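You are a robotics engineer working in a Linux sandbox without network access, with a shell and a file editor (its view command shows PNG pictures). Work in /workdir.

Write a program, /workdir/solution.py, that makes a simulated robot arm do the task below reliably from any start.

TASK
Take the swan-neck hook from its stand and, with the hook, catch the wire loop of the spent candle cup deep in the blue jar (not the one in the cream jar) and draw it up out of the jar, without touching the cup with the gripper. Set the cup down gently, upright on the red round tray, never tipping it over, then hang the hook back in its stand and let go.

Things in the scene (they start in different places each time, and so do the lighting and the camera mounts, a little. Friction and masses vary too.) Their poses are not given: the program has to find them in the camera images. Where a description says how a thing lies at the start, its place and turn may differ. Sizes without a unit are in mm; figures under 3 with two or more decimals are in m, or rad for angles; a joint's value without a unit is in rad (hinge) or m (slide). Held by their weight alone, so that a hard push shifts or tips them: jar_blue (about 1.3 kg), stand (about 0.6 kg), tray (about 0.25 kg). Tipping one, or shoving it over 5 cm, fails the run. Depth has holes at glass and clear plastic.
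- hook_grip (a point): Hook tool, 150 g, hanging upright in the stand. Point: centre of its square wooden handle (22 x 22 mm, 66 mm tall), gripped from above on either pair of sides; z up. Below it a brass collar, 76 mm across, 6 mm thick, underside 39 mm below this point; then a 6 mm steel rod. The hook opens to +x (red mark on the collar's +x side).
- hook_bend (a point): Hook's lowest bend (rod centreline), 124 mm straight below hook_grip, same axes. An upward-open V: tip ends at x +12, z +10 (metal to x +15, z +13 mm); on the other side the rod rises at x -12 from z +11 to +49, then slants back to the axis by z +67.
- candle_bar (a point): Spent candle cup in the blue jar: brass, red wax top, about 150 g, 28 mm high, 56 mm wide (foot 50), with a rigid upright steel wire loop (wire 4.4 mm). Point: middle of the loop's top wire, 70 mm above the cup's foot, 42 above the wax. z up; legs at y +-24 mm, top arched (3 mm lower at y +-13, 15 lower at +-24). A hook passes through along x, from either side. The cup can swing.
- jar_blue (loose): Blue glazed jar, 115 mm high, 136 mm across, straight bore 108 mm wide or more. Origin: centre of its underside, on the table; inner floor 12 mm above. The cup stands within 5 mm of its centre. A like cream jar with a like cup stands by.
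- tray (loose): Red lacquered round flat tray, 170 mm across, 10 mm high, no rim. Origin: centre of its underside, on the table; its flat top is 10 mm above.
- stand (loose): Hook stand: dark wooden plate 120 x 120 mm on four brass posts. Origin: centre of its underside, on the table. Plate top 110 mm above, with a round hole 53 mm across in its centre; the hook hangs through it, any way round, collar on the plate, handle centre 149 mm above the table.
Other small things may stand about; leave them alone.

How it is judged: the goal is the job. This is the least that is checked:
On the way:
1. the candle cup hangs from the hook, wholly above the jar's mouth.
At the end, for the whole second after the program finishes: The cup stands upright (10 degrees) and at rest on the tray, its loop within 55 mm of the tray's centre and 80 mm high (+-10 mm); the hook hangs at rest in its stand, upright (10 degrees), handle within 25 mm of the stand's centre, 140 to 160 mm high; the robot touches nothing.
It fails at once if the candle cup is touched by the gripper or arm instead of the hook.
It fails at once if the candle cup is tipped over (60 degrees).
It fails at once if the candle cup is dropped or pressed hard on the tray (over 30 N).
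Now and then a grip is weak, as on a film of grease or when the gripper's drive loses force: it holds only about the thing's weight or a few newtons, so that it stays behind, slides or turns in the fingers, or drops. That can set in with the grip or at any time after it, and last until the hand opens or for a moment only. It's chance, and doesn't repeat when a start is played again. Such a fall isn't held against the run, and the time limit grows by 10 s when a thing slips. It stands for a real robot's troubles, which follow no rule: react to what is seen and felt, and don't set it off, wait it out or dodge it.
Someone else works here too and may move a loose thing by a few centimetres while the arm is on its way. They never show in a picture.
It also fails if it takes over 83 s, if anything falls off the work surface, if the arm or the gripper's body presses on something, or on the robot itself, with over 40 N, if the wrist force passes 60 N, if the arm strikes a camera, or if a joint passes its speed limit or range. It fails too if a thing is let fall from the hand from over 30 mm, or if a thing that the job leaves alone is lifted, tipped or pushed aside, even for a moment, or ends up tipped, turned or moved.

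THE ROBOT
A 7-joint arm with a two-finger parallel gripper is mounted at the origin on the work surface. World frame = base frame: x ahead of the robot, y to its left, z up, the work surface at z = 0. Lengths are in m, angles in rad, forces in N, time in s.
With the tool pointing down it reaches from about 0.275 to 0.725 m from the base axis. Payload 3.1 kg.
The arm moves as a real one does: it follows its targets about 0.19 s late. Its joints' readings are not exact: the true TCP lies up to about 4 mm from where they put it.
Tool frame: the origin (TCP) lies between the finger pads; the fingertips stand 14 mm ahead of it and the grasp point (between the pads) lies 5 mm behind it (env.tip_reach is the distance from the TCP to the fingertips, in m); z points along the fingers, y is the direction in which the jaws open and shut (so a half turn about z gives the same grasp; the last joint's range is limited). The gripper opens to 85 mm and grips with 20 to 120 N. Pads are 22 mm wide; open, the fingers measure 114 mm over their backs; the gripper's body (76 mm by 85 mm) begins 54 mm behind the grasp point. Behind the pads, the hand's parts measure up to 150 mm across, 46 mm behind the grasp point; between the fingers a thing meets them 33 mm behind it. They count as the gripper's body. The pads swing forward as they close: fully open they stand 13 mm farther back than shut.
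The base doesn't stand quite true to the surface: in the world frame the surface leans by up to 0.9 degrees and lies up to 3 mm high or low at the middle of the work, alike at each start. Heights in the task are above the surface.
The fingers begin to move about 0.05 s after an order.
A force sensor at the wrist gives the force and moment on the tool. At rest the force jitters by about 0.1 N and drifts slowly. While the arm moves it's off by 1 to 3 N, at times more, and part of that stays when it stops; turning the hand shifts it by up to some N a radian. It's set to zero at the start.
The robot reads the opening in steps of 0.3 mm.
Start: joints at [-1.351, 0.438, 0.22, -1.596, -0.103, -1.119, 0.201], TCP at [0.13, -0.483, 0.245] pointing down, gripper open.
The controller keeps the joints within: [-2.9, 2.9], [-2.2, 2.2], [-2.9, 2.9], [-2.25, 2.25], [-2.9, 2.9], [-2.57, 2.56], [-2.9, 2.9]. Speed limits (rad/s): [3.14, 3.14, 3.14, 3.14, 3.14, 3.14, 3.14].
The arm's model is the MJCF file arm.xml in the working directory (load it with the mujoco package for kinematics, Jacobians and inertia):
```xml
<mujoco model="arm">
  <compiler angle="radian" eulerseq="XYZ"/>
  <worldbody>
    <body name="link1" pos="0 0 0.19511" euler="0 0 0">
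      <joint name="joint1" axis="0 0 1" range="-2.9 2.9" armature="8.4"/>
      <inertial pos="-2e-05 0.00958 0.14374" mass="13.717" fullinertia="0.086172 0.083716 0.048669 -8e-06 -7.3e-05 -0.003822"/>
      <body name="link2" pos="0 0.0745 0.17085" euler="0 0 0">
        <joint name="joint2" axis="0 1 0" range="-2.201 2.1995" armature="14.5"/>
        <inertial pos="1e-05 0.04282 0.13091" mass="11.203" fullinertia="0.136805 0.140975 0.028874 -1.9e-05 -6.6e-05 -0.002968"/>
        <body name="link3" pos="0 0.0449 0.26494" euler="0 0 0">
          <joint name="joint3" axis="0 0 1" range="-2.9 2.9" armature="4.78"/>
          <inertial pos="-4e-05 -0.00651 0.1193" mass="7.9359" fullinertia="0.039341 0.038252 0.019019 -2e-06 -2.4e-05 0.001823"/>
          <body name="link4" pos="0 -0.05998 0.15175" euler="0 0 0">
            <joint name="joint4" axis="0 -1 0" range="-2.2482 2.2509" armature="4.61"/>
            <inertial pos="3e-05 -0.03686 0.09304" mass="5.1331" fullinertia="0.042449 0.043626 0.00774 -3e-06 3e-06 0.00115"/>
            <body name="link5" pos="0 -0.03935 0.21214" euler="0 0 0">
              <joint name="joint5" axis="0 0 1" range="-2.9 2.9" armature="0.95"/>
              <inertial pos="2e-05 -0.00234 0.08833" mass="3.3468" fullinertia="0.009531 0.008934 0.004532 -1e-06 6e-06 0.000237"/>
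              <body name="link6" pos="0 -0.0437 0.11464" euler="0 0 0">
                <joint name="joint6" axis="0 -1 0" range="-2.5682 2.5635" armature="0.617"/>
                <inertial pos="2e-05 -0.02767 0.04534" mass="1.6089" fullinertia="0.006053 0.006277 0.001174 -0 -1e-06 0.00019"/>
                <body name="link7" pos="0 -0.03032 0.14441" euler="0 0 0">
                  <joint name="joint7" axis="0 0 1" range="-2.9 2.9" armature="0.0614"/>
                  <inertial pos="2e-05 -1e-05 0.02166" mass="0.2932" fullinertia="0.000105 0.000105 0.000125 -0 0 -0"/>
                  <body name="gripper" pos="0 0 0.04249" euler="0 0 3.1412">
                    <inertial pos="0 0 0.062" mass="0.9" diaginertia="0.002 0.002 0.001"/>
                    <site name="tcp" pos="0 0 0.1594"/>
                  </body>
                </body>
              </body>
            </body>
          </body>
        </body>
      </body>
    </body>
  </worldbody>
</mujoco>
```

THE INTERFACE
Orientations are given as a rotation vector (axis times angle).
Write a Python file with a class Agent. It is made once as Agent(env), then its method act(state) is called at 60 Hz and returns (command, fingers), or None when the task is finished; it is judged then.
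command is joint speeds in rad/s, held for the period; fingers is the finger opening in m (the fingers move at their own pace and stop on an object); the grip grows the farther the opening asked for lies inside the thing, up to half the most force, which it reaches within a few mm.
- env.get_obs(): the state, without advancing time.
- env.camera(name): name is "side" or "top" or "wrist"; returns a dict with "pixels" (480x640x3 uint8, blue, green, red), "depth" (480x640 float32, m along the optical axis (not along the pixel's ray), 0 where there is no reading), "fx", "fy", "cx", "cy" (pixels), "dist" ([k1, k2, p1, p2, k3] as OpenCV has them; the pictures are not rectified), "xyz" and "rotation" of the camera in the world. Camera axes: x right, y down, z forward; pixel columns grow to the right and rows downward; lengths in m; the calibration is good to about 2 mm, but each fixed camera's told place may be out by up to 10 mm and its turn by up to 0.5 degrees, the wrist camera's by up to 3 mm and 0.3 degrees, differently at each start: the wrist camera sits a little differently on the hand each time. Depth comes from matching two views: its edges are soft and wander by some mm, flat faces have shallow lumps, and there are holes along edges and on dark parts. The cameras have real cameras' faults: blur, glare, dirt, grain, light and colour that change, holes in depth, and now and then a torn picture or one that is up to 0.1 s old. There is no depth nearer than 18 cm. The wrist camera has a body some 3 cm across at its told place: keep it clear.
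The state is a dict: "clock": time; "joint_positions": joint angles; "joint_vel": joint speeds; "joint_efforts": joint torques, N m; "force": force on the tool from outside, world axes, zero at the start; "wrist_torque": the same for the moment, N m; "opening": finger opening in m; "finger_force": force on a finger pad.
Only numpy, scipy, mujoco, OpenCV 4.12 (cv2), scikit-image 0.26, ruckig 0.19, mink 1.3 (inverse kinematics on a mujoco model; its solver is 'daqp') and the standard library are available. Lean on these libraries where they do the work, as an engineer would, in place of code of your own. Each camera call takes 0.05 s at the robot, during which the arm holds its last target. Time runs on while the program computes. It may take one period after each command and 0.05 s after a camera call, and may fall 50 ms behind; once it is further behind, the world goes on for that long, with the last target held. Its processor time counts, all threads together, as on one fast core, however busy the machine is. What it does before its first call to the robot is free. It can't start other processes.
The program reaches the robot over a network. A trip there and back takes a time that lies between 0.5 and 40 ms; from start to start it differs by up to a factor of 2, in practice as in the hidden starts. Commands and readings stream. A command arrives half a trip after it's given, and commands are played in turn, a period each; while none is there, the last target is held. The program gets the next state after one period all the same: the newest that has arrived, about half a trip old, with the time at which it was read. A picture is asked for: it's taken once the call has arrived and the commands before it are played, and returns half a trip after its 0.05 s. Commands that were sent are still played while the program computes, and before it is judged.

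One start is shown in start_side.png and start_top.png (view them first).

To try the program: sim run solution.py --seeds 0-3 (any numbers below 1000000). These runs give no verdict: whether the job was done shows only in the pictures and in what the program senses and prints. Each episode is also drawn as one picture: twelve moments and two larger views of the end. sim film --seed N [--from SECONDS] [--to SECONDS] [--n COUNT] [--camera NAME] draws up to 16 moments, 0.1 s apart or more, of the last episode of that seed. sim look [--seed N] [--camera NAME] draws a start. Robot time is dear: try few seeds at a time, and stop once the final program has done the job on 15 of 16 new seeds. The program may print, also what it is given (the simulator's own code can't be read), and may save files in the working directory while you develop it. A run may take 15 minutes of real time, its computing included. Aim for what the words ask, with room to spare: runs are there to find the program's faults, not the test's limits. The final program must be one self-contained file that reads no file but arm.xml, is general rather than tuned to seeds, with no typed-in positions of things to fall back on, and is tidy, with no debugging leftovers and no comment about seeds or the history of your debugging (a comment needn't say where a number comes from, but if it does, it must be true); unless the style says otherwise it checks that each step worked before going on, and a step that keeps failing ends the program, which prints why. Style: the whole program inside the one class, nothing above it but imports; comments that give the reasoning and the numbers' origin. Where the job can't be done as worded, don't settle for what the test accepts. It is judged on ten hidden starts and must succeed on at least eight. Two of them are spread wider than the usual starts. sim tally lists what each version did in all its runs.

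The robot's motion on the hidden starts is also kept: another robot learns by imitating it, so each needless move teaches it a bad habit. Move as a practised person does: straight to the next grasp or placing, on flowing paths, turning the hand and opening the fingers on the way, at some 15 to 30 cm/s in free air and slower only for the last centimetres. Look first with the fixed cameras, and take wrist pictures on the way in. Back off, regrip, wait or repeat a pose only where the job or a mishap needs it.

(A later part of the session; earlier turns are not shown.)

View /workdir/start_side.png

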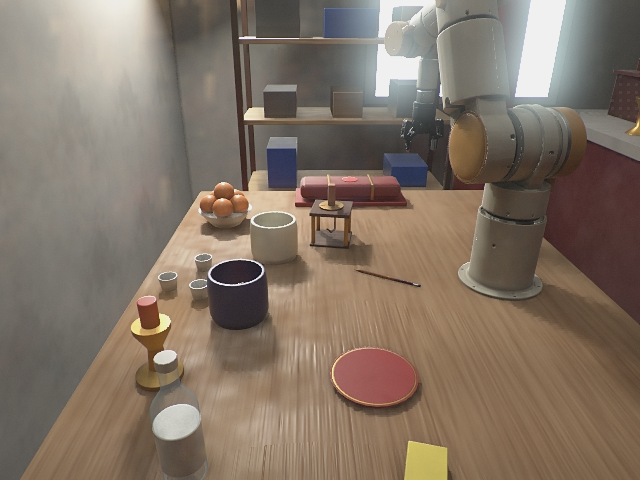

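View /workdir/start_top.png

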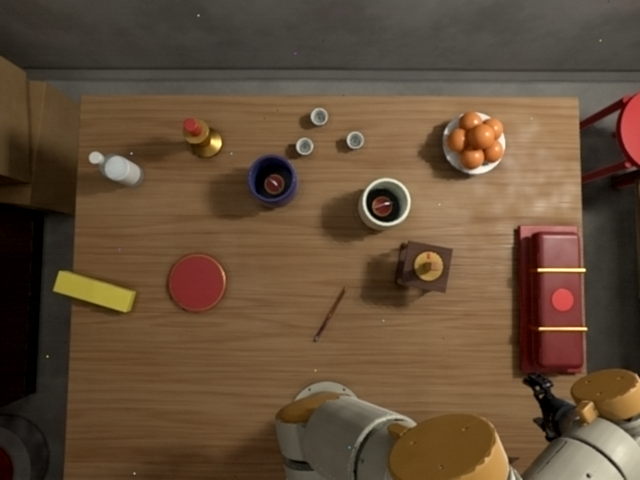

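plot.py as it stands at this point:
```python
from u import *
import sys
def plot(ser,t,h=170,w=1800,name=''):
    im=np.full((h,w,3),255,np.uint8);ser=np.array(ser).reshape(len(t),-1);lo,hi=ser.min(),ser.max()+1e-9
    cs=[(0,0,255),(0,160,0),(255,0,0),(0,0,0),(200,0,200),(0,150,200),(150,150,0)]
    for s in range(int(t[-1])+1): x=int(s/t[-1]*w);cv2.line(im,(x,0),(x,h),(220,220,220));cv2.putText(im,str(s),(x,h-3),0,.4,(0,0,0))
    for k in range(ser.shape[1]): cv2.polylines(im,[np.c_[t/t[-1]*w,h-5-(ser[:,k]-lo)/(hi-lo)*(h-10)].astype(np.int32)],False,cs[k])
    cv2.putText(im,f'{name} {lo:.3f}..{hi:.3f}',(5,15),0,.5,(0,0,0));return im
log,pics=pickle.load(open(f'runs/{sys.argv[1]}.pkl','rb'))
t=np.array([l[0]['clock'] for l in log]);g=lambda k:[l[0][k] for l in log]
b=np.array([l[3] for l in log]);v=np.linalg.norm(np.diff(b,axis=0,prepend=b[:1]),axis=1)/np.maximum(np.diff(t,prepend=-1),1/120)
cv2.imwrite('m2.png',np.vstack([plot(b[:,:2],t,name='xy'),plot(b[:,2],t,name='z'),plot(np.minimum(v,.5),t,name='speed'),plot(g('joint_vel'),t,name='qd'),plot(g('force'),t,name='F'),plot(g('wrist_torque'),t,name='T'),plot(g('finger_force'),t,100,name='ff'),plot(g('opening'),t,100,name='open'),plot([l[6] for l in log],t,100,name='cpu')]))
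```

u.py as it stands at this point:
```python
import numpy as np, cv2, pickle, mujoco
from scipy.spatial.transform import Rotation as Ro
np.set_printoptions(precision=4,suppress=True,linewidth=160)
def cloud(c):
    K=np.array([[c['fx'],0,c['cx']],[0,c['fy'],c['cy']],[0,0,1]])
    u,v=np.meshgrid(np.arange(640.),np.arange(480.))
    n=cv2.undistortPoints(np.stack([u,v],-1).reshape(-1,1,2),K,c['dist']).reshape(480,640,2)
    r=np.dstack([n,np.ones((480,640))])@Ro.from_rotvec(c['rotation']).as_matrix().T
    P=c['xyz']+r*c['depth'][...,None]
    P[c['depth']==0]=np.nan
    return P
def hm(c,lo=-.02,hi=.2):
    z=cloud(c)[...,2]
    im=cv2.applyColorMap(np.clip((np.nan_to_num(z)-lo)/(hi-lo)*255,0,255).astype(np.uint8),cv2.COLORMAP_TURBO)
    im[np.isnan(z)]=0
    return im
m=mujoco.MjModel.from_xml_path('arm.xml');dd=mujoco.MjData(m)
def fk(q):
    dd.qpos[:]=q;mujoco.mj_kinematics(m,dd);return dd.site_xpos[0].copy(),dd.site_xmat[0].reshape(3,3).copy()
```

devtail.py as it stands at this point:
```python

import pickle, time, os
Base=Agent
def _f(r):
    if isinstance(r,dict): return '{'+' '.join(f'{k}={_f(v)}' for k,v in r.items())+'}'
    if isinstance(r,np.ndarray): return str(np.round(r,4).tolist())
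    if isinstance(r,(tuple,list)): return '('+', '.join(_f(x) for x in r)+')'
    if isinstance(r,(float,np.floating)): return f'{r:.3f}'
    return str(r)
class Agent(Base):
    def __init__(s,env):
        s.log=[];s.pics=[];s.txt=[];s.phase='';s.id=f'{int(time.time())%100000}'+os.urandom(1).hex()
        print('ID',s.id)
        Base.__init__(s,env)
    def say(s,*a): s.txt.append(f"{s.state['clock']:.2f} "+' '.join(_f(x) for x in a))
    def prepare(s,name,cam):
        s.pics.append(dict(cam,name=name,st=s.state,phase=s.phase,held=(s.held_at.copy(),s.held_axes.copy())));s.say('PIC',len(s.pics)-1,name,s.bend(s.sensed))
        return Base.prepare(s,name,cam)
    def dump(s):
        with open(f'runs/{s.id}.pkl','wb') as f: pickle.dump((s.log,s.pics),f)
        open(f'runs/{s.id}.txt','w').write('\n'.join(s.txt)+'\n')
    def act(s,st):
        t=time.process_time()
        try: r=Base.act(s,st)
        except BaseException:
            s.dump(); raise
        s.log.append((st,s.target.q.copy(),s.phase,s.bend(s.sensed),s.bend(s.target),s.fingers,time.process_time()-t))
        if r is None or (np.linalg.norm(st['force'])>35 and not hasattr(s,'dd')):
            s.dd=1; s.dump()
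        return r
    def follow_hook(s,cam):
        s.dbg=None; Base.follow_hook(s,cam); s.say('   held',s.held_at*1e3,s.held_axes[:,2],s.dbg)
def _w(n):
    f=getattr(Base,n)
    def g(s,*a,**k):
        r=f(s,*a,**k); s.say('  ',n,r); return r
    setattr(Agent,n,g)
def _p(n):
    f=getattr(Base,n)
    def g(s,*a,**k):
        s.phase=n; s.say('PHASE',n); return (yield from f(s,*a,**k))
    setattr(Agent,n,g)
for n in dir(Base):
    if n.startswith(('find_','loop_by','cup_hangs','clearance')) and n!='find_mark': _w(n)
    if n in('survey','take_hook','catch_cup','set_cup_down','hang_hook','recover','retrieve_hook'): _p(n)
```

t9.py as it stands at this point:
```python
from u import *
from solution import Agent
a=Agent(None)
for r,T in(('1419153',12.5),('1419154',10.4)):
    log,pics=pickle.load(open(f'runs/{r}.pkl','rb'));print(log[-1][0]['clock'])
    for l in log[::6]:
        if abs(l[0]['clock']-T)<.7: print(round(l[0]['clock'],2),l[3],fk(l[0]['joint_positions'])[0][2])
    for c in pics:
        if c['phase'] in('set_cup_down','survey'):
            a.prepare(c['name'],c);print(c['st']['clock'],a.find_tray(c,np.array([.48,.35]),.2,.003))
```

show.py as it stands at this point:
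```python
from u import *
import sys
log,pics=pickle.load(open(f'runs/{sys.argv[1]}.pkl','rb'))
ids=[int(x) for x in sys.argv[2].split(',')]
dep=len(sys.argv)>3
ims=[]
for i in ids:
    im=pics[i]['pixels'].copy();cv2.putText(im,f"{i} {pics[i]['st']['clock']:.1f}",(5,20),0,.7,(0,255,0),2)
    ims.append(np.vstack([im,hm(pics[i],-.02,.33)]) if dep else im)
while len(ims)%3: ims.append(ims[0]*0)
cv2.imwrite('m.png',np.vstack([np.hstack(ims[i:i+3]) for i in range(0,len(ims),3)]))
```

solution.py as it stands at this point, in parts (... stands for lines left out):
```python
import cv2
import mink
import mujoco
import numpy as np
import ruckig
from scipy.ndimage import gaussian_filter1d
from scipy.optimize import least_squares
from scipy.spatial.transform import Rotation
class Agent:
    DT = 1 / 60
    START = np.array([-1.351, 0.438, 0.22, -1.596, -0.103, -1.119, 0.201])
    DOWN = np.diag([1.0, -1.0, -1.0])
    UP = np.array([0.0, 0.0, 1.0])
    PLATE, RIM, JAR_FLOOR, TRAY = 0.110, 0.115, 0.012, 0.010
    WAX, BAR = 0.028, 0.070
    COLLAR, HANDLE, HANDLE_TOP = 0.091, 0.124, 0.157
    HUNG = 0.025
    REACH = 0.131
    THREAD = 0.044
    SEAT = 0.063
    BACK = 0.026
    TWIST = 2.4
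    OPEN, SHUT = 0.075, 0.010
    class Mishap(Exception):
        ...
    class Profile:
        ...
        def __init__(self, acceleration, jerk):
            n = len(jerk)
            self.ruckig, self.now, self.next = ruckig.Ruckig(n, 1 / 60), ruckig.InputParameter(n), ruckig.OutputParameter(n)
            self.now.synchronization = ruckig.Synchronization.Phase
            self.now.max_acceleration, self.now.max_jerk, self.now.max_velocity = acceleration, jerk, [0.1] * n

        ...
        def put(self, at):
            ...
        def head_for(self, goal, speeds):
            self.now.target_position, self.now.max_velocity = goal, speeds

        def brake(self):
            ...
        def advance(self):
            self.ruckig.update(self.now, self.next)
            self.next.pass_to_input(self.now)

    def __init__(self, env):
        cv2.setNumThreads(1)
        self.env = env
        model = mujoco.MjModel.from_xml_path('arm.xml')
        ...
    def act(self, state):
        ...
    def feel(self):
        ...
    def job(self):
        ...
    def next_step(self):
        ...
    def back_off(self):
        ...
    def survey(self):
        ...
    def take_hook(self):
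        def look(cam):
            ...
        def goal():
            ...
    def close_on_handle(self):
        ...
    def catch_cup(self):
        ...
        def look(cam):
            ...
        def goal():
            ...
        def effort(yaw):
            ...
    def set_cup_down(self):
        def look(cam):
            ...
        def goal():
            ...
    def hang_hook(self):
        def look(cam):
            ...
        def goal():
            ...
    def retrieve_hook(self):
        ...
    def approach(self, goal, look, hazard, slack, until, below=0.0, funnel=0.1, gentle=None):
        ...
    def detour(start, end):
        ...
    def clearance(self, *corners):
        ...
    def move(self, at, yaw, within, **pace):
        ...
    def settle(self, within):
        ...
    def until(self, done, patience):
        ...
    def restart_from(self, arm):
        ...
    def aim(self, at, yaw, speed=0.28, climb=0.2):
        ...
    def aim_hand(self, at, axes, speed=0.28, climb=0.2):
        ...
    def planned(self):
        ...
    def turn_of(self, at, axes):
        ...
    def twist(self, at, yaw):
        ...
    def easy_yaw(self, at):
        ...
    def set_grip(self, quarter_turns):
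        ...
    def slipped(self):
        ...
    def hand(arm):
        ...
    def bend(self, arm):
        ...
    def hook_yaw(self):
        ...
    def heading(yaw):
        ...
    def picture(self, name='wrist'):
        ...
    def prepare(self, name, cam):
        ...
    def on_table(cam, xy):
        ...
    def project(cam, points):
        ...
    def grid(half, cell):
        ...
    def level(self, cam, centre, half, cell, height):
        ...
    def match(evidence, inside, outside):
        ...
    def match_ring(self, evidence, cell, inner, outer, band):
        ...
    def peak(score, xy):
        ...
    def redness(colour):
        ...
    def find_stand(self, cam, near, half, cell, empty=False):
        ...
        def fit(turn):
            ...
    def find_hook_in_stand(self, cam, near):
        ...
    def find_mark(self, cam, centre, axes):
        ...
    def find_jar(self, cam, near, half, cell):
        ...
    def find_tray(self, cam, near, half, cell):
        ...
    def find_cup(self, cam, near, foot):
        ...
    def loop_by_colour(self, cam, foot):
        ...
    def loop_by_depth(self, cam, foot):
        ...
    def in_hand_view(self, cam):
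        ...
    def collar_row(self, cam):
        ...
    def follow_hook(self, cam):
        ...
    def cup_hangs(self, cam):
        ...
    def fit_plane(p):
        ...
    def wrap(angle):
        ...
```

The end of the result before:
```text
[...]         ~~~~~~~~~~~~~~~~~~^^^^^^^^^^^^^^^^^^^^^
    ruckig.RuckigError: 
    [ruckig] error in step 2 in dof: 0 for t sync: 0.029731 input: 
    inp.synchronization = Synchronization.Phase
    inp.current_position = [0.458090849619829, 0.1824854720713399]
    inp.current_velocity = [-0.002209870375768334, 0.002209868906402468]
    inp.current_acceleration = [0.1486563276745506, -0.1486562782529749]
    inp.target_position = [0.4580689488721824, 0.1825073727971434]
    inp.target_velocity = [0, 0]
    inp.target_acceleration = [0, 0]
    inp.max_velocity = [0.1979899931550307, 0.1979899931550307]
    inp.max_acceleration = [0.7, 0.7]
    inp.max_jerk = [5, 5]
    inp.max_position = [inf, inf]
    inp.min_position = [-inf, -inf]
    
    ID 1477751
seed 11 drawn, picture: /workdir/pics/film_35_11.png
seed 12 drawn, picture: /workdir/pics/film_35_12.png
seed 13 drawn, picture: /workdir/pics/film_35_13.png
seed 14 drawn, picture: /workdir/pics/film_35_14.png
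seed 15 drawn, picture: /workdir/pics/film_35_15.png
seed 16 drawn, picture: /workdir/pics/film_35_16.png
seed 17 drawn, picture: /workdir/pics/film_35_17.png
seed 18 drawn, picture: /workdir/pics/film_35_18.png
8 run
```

```bash
cd /workdir; python - <<'E'
s=open('solution.py').read()
def rep(a,b,n=1):
    global s
    assert s.count(a)>=1,a
    s=s.replace(a,b)
rep('''            self.now.target_position, self.now.max_velocity = goal, speeds
''','''            if np.abs(goal - self.at - self.left).max() > 1e-6 or len(goal) == 1:
                self.now.target_position, self.now.max_velocity = goal, speeds
                self.now.synchronization = ruckig.Synchronization.Phase
''')
rep('''            self.ruckig.update(self.now, self.next)
''','''            try:
                self.ruckig.update(self.now, self.next)
            except ruckig.RuckigError:
                # Keeping the coordinates in step can fail numerically on tiny moves, where it does not matter.
                self.now.synchronization = ruckig.Synchronization.No
                self.ruckig.update(self.now, self.next)
''')
rep("            self.now.synchronization = ruckig.Synchronization.Phase\n            self.now.max_acc","            self.now.max_acc")
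open('solution.py','w').write(s)
d=open('devtail.py').read()
d=d.replace("        with open(f'runs/{s.id}.pkl','wb') as f: pickle.dump((s.log,s.pics),f)\n","""        with open(f'runs/{s.id}.pkl','wb') as f: pickle.dump((s.log,len(s.pics)),f)
        os.makedirs(f'runs/{s.id}',exist_ok=True)
        for i,c in enumerate(s.pics):
            with open(f'runs/{s.id}/{i}.pkl','wb') as f: pickle.dump(c,f)
""").replace("    setattr(Agent,n,g)\nfor","    g.__name__=n; setattr(Agent,n,g)\nfor")
open('devtail.py','w').write(d)
E
cat >> u.py <<'E'
def load(r):
    import os
    f=f'runs/{r}.pkl' if os.path.exists(f'runs/{r}.pkl') else f'old/{r}.pkl'
    log,p=pickle.load(open(f,'rb'))
    if isinstance(p,int): p=[pickle.load(open(f[:-4]+f'/{i}.pkl','rb')) for i in range(p)]
    return log,p
E
sed -i "s/pickle.load(open(f'runs\/{sys.argv\[1\]}.pkl','rb'))/load(sys.argv[1])/" show.py plot.py; rm runs/147351c.pkl; sim film --seed 15 --from 3.2 --to 8 --n 16 --camera wrist; df -h . | tail -1; python plot.py 1471953
```

View /workdir/pics/film_35_15.png

View /workdir/m2.png

```text
picture: /workdir/pics/part_0_15.png
/dev/vda        252G  3.4G   78G   5% /
```

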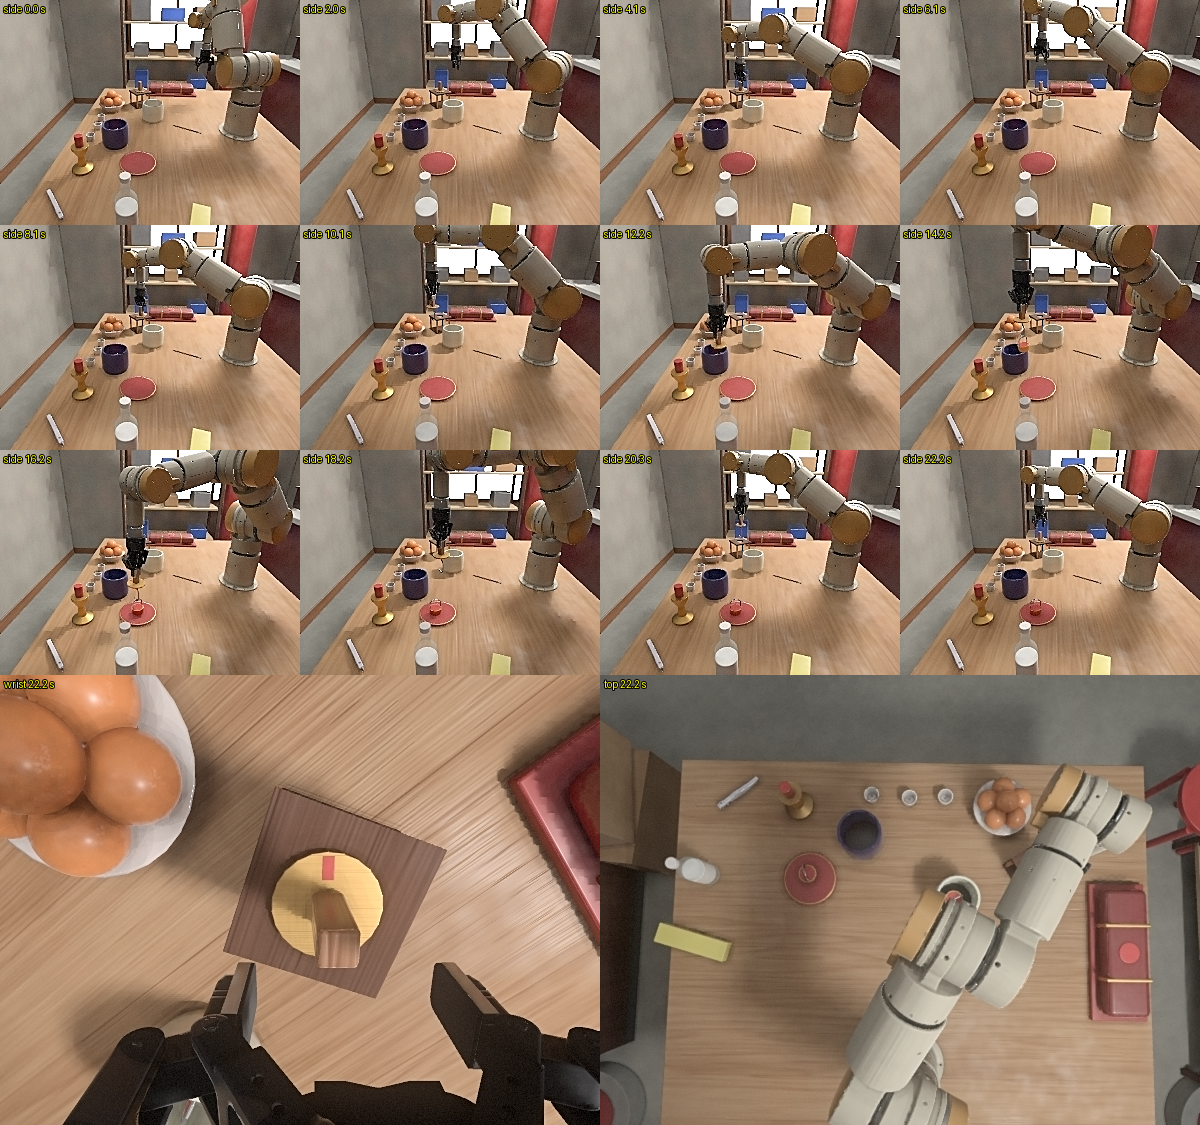

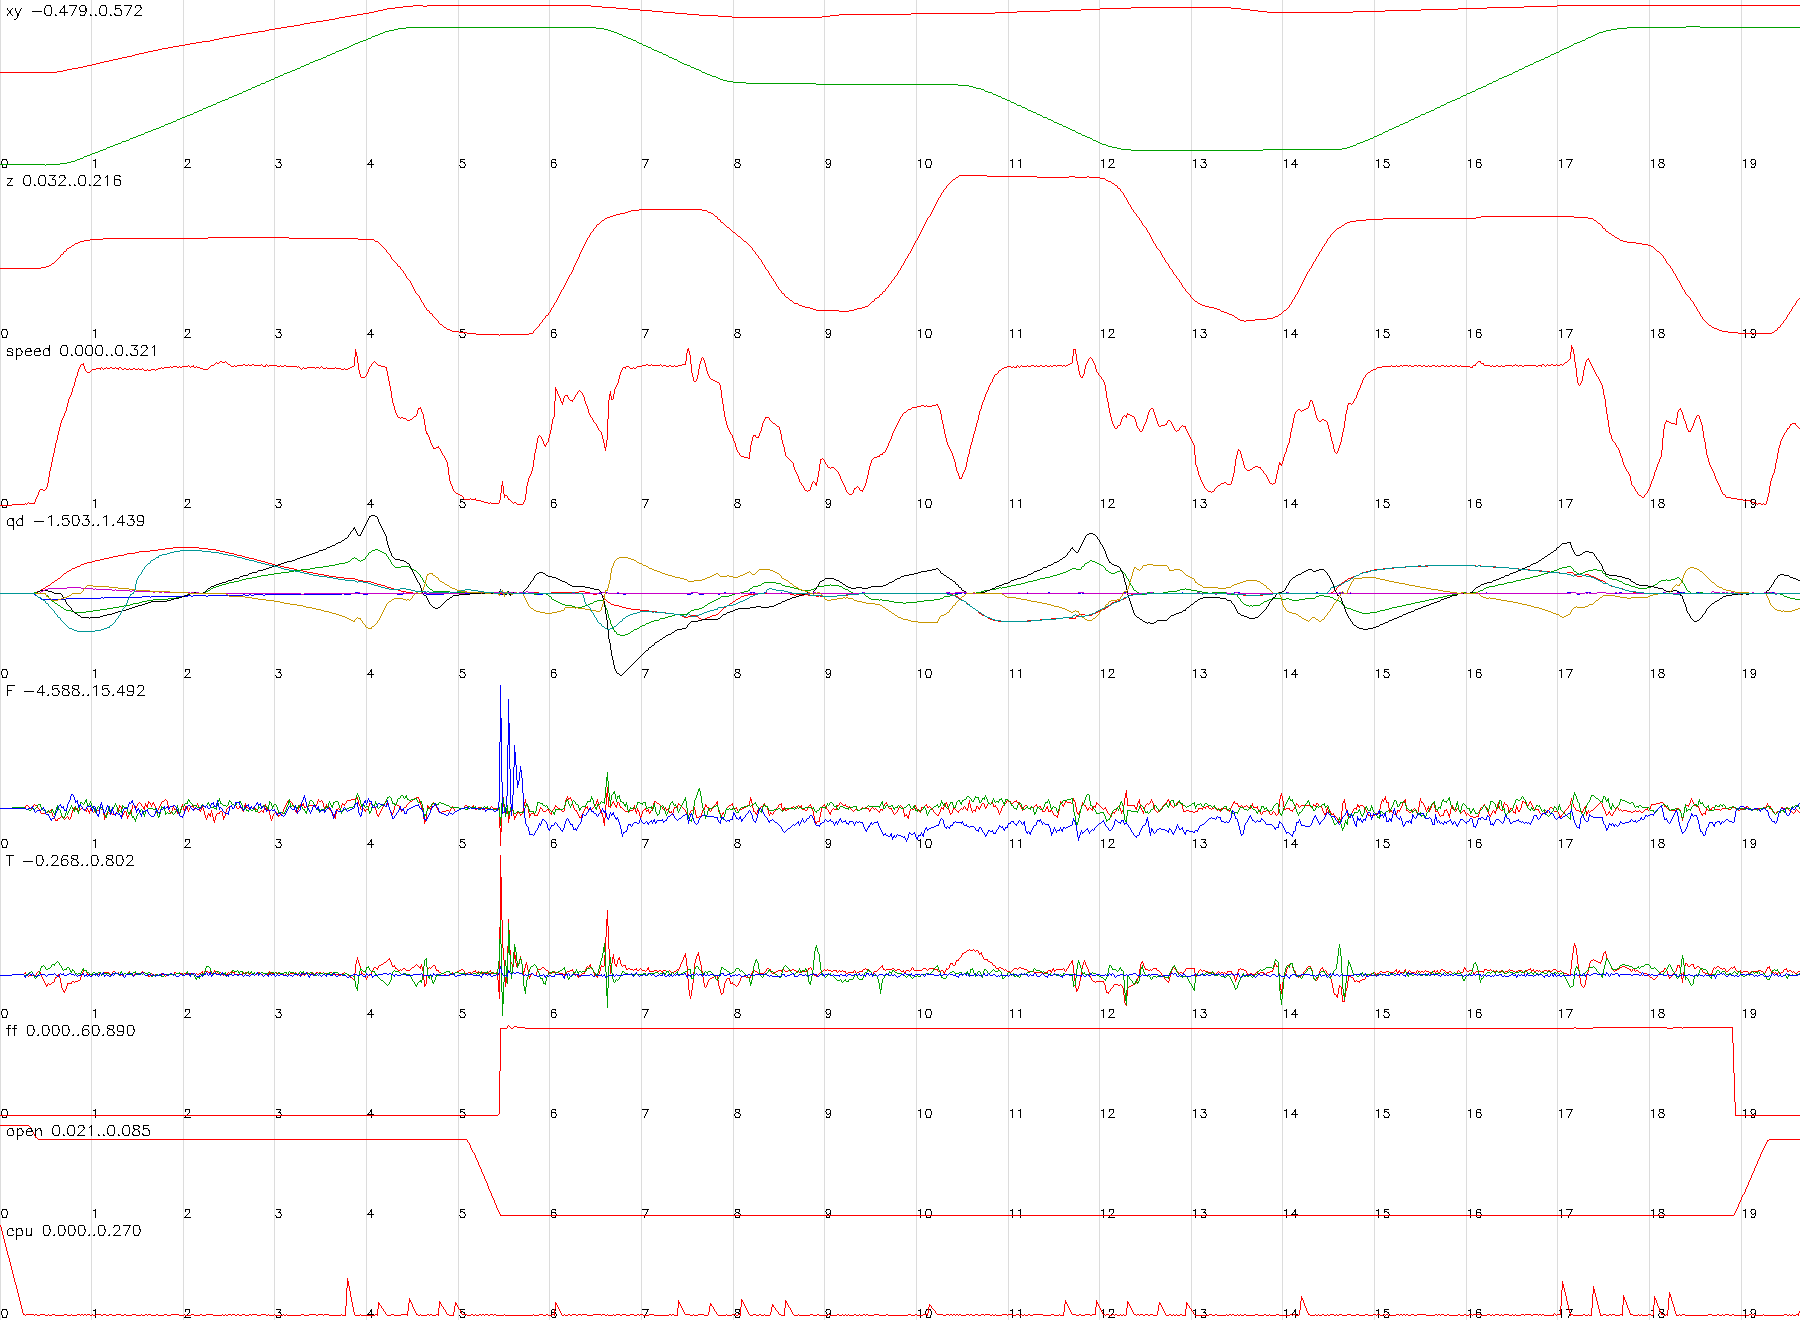

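```bash
cd /workdir; sed -n '/PHASE hang/,$p' runs/1471953.txt | cut -c1-120; python - <<'E'
d=open('devtail.py').read()
d=d.replace("        s.log.append((st,","""        if r is not None and INJECT:
            b=s.bend(s.sensed); s.t0=getattr(s,'t0',None)
            if s.t0 is None and eval(INJECT[0]): s.t0=st['clock']; print('inject at',s.t0,b)
            if s.t0 is not None and st['clock']<s.t0+INJECT[1]: r=(r[0],0.024)
        s.log.append((st,""").replace("Base=Agent","Base=Agent\nINJECT=None\nD=lambda a,b:np.hypot(*(a-b)[:2])")
open('devtail.py','w').write(d)
E
cat > inj.sh <<'E'
case $1 in
jar) C="s.phase=='catch_cup' and D(b,s.cup['at'])<.004 and b[2]>.085 and s.height.speed[0]>.05";;
out) C="s.phase=='catch_cup' and D(b,s.stand['at'])>.13";;
cup) C="s.phase=='set_cup_down' and D(b,s.jar['at'])>.16";;
tray) C="s.phase=='set_cup_down' and b[2]<.1";;
back) C="s.phase=='hang_hook' and D(b,s.tray['at'])>.2";;
stand) C="s.phase=='take_hook' and s.hook_is=='in hand' and b[2]>.05";;
enter) C="s.phase=='catch_cup' and b[2]<.1 and D(b,s.cup['at'])<.04";;
esac
cat solution.py devtail.py > dev_$1.py; echo "INJECT=(\"$C\",${3:-0.35})" >> dev_$1.py; sim run dev_$1.py --seeds $2
E
mv runs/* old/; sh inj.sh jar 12-13; sh inj.sh back 17-18; sh inj.sh cup 14;  sh inj.sh tray 11
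```

```text
14.20 PHASE hang_hook
14.20    clearance 0.119
17.05 PIC 19 wrist [0.5664, 0.2769, 0.1689]
17.05    held [2.1351, -2.2218, 0.8068] [-0.0015, 0.0079, -1.0] ([-0.0005, 0.0005], 0.645, [0.0024, 0.0072, -0.0001], 31
17.05    find_stand {at=[0.5695, 0.424, 0.0075] score=1.481}
17.38 PIC 20 wrist [0.5702, 0.3701, 0.1651]
17.38    held [2.1351, -2.2218, 0.8068] [-0.0015, 0.0079, -1.0] ([0.0, 0.0], 0.645, [-0.0014, 0.0072, -0.0], 3170)
17.38    find_stand {at=[0.5705, 0.429, 0.0072] score=0.950}
17.72 PIC 21 wrist [0.5693, 0.421, 0.1403]
17.72    held [2.1351, -2.2218, 0.8068] [-0.0015, 0.0079, -1.0] ([-0.001, 0.001], 0.605, [0.001, 0.0076, -0.0], 3176)
17.72    find_stand {at=[0.5705, 0.425, 0.0069] score=0.913}
18.06 PIC 22 wrist [0.5711, 0.4275, 0.1322]
18.06    held [2.1351, -2.2218, 0.8068] [-0.0015, 0.0079, -1.0] ([0.0, 0.0], 0.581, [-0.001, 0.0076, -0.0], 3188)
18.06    find_stand {at=[0.5705, 0.425, 0.0068] score=0.923}
18.22 PIC 23 wrist [0.5685, 0.4255, 0.1118]
18.22    held [2.1351, -2.2218, 0.8068] [-0.0015, 0.0079, -1.0] ([-0.0005, 0.0005], 0.580, [0.0, 0.0081, -0.0], 3185)
18.22    find_stand {at=[0.5685, 0.426, 0.0068] score=0.929}
19.64 PIC 24 wrist [0.5694, 0.4259, 0.0755]
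19.64    find_hook_in_stand {at=[0.5665, 0.426, 0.0067] yaw=-0.209 score=1.411 marked=True}
seed 12: ran (10.51 s, 0.07 s of it while the program computed)
  peaks (forces smoothed over 0.04 s; joint_speed as a share of its limit): {'wrist_N': 6.16, 'joint_speed': 0.25}
  printed:
    ID 1486819
    inject at 7.225 [0.64853873 0.0962353  0.08526514]
    7.7 s, set cup down: the hook slipped out of the fingers
seed 13: ran (13.03 s, 0.07 s of it while the program computed)
  peaks (forces smoothed over 0.04 s; joint_speed as a share of its limit): {'wrist_N': 6.98, 'joint_speed': 0.28}
  printed:
    ID 14868c5
    inject at 9.6083 [ 0.66168841 -0.05600887  0.08714339]
    10.1 s, set cup down: the hook slipped out of the fingers
seed 12 drawn, picture: /workdir/pics/film_37_12.png
seed 13 drawn, picture: /workdir/pics/film_37_13.png
2 run
seed 17: ran (17.03 s, 0.12 s of it while the program computed)
  peaks (forces smoothed over 0.04 s; joint_speed as a share of its limit): {'wrist_N': 3.67, 'joint_speed': 0.41}
  printed:
    ID 1490606
    inject at 13.175 [0.50227748 0.06410683 0.16621396]
    13.7 s, hang hook: the hook slipped out of the fingers
seed 18: ran (17.07 s, 0.1 s of it while the program computed)
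  peaks (forces smoothed over 0.04 s; joint_speed as a share of its limit): {'wrist_N': 8.94, 'joint_speed': 0.38}; upsets: ['tray was moved 35 mm at 9.8 s']
  printed:
    ID 1490633
    inject at 13.15 [0.52869398 0.21629587 0.16847282]
    13.6 s, hang hook: the hook slipped out of the fingers
seed 17 drawn, picture: /workdir/pics/film_39_17.png
seed 18 drawn, picture: /workdir/pics/film_39_18.png
2 run
seed 14: ran (14.97 s, 0.09 s of it while the program computed)
  peaks (forces smoothed over 0.04 s; joint_speed as a share of its limit): {'wrist_N': 7.28, 'joint_speed': 0.47}
  printed:
    ID 14958b1
    inject at 11.025 [ 0.5277868  -0.11311064  0.214601  ]
    11.5 s, set cup down: the hook slipped out of the fingers
seed 14 drawn, picture: /workdir/pics/film_40_14.png
1 run
seed 11: ran (15.31 s, 0.12 s of it while the program computed)
  peaks (forces smoothed over 0.04 s; joint_speed as a share of its limit): {'wrist_N': 9.0, 'joint_speed': 0.3}
  printed:
    ID 150031a
    inject at 11.775 [ 0.5093796  -0.3891957   0.09988873]
    12.3 s, set cup down: the hook slipped out of the fingers
seed 11 drawn, picture: /workdir/pics/film_41_11.png
1 run
```

```bash
cd /workdir; cat > t12.py <<'E'
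from u import *
ims=[]
for r in '1486819 14868c5 1490606 1490633 14958b1 150031a'.split():
    log,p=load(r);ims.append(np.hstack([p[-3]['pixels'],hm(p[-3]),p[-1]['pixels']]))
cv2.imwrite('m.png',np.vstack(ims[:3]));cv2.imwrite('m2.png',np.vstack(ims[3:]))
E
python t12.py; sed -n '/PHASE catch/,$p' runs/1486819.txt | cut -c1-150 | tail -12
```

View /workdir/m.png

View /workdir/m2.png

```text
6.00    find_jar {at=[0.646, 0.097, 0.0029] score=0.806}
6.00    find_cup {at=[0.6505, 0.0965, 0.015] foot=0.012 score=1.253}
6.00    loop_by_depth -2.884
7.64 PIC 11 wrist [0.6506, 0.0963, 0.1623]
7.64    held [4.8541, -1.7526, -1.0642] [-0.0094, 0.0028, -1.0] None
7.64    cup_hangs True
7.64 PHASE set_cup_down
7.64    clearance 0.118
8.18 PHASE retrieve_hook
8.97 PIC 12 wrist [0.6508, 0.0974, 0.1894]
9.06 PIC 13 top [0.6514, 0.0975, 0.19]
9.15 PIC 14 side [0.6516, 0.0972, 0.1901]
```

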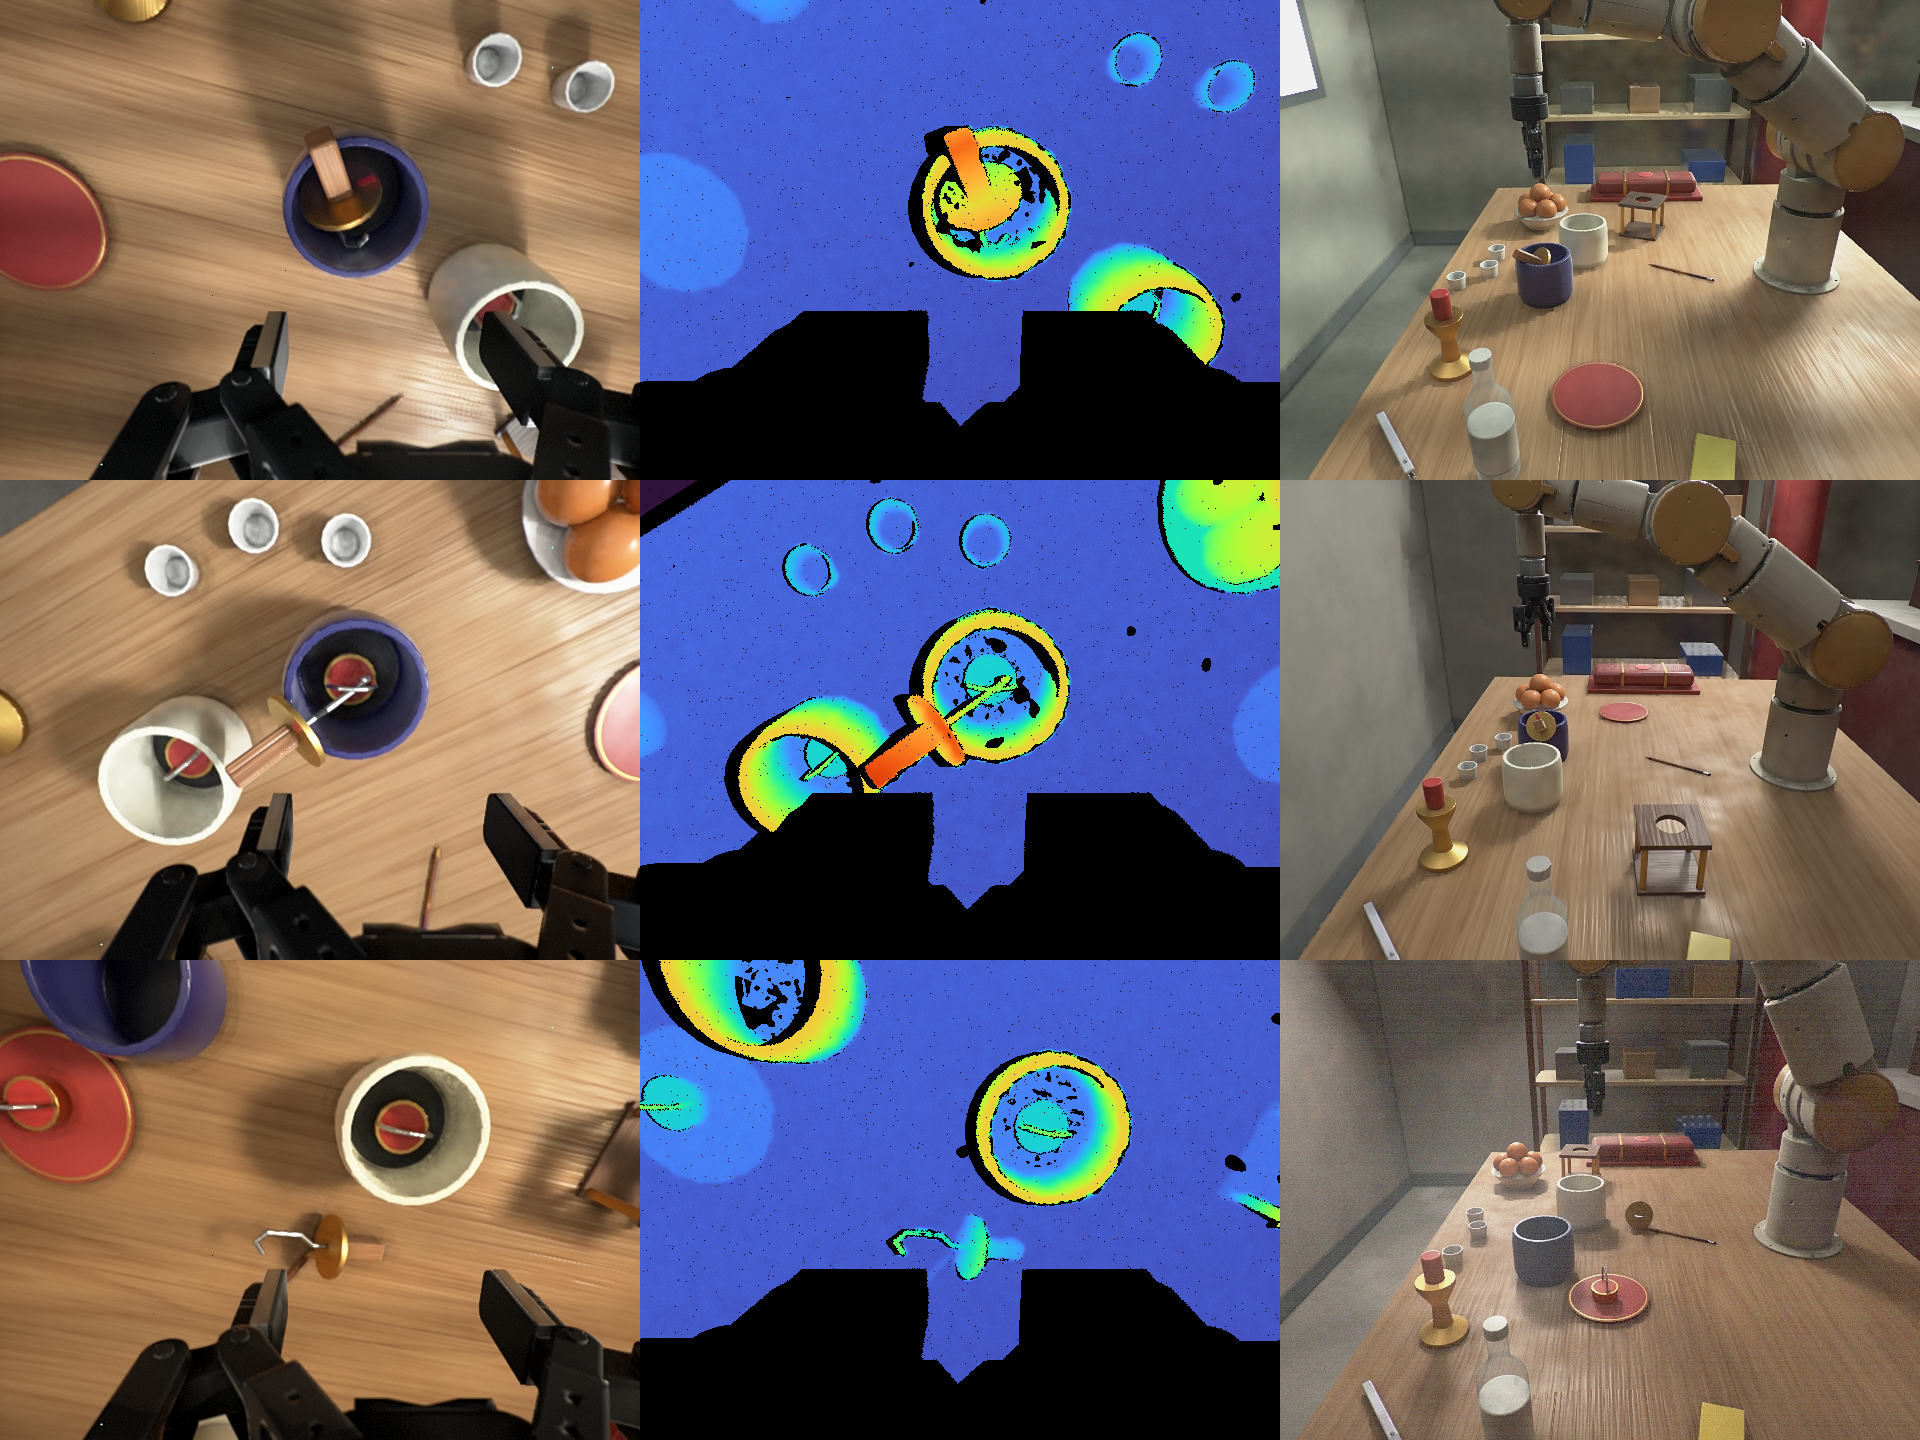

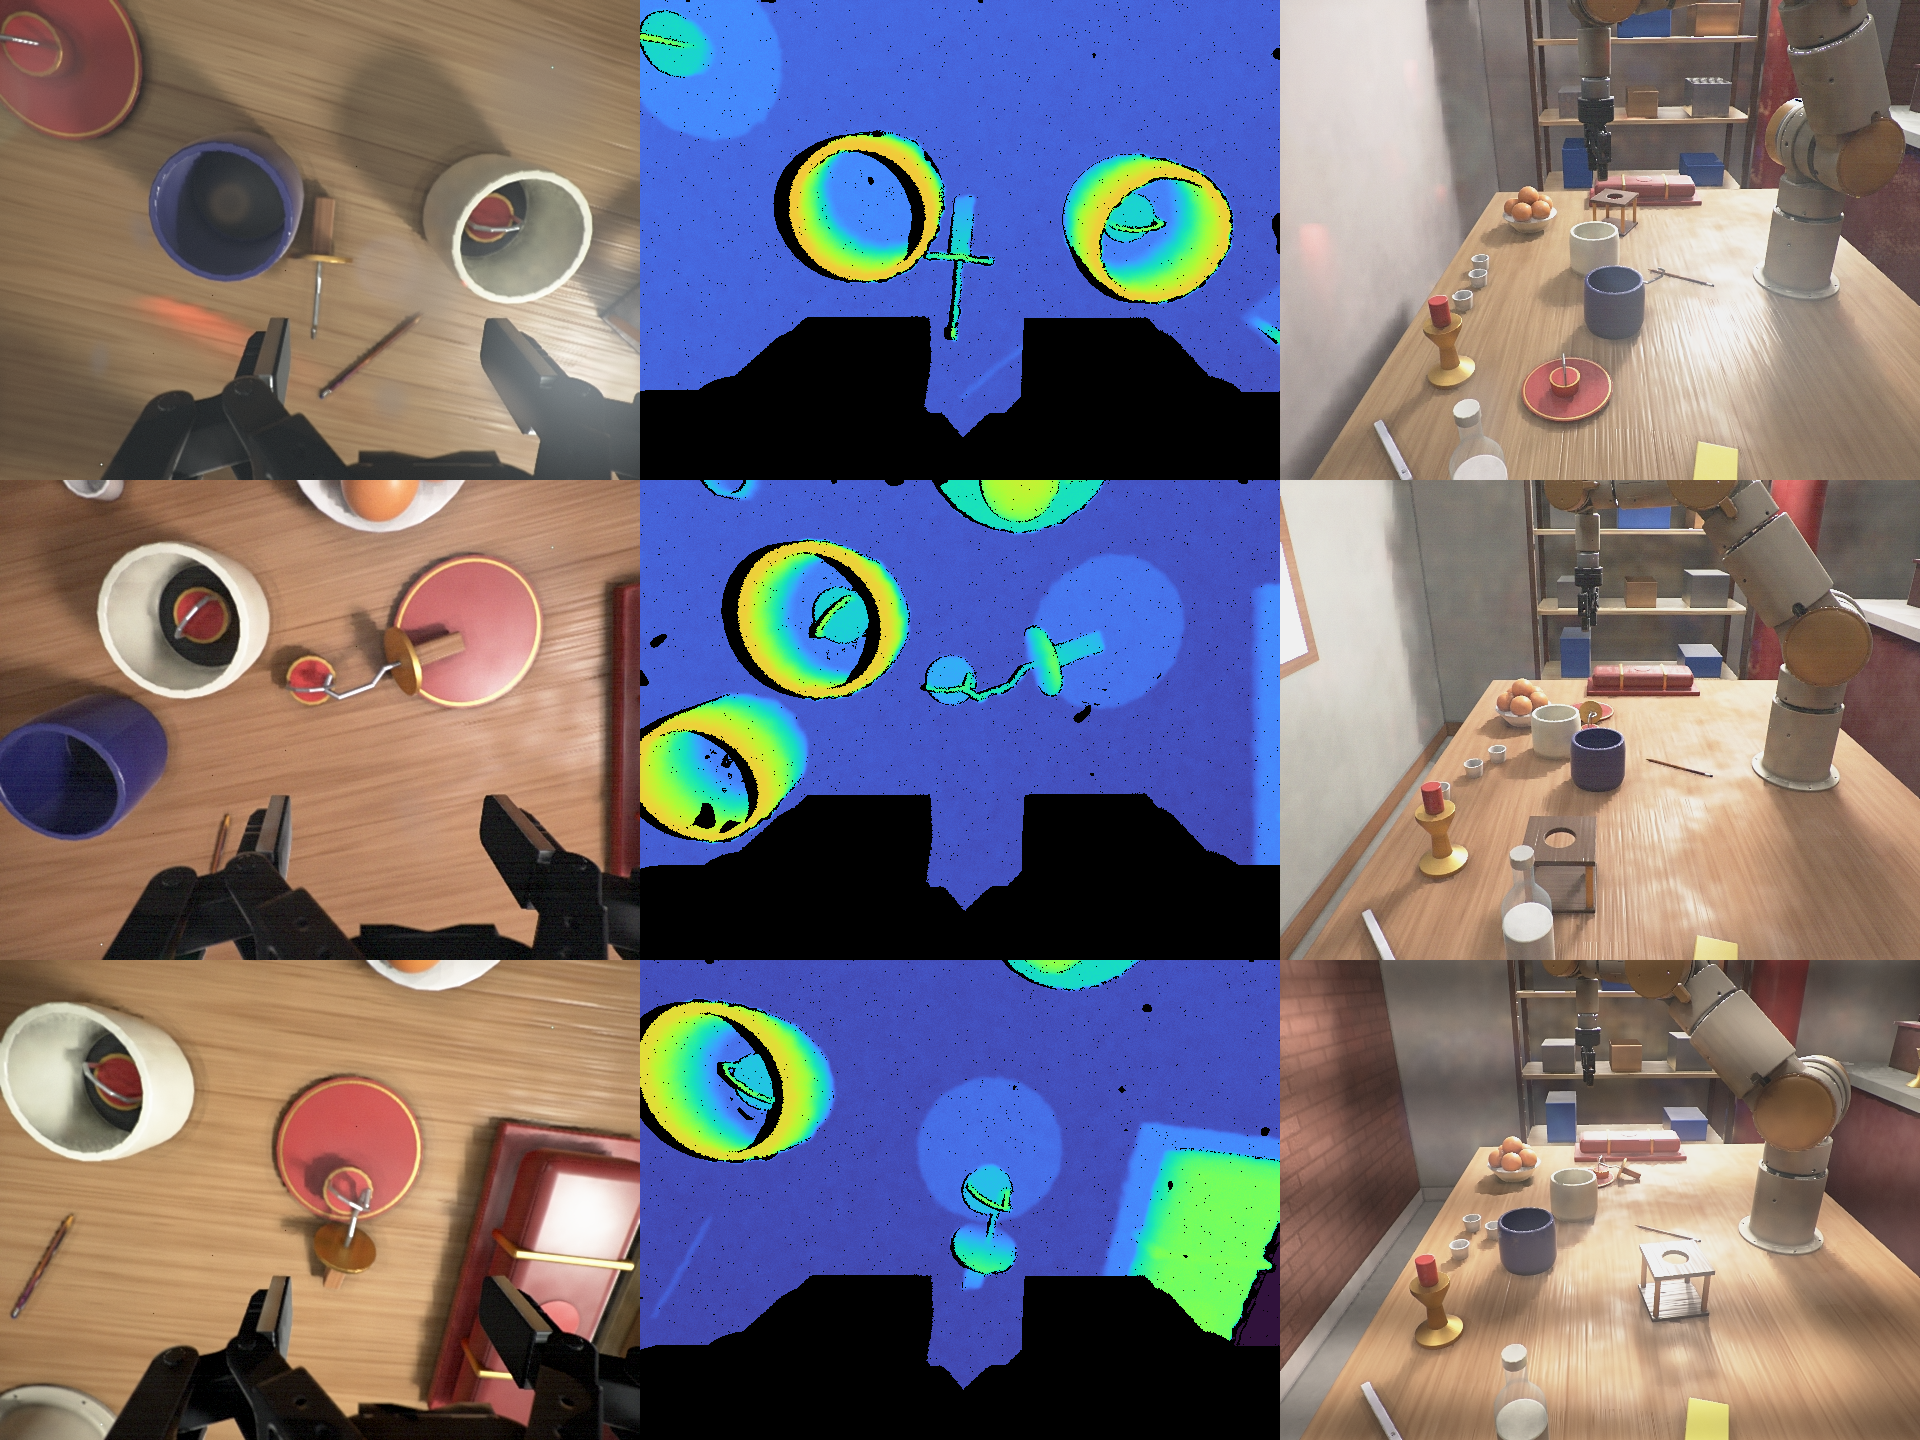

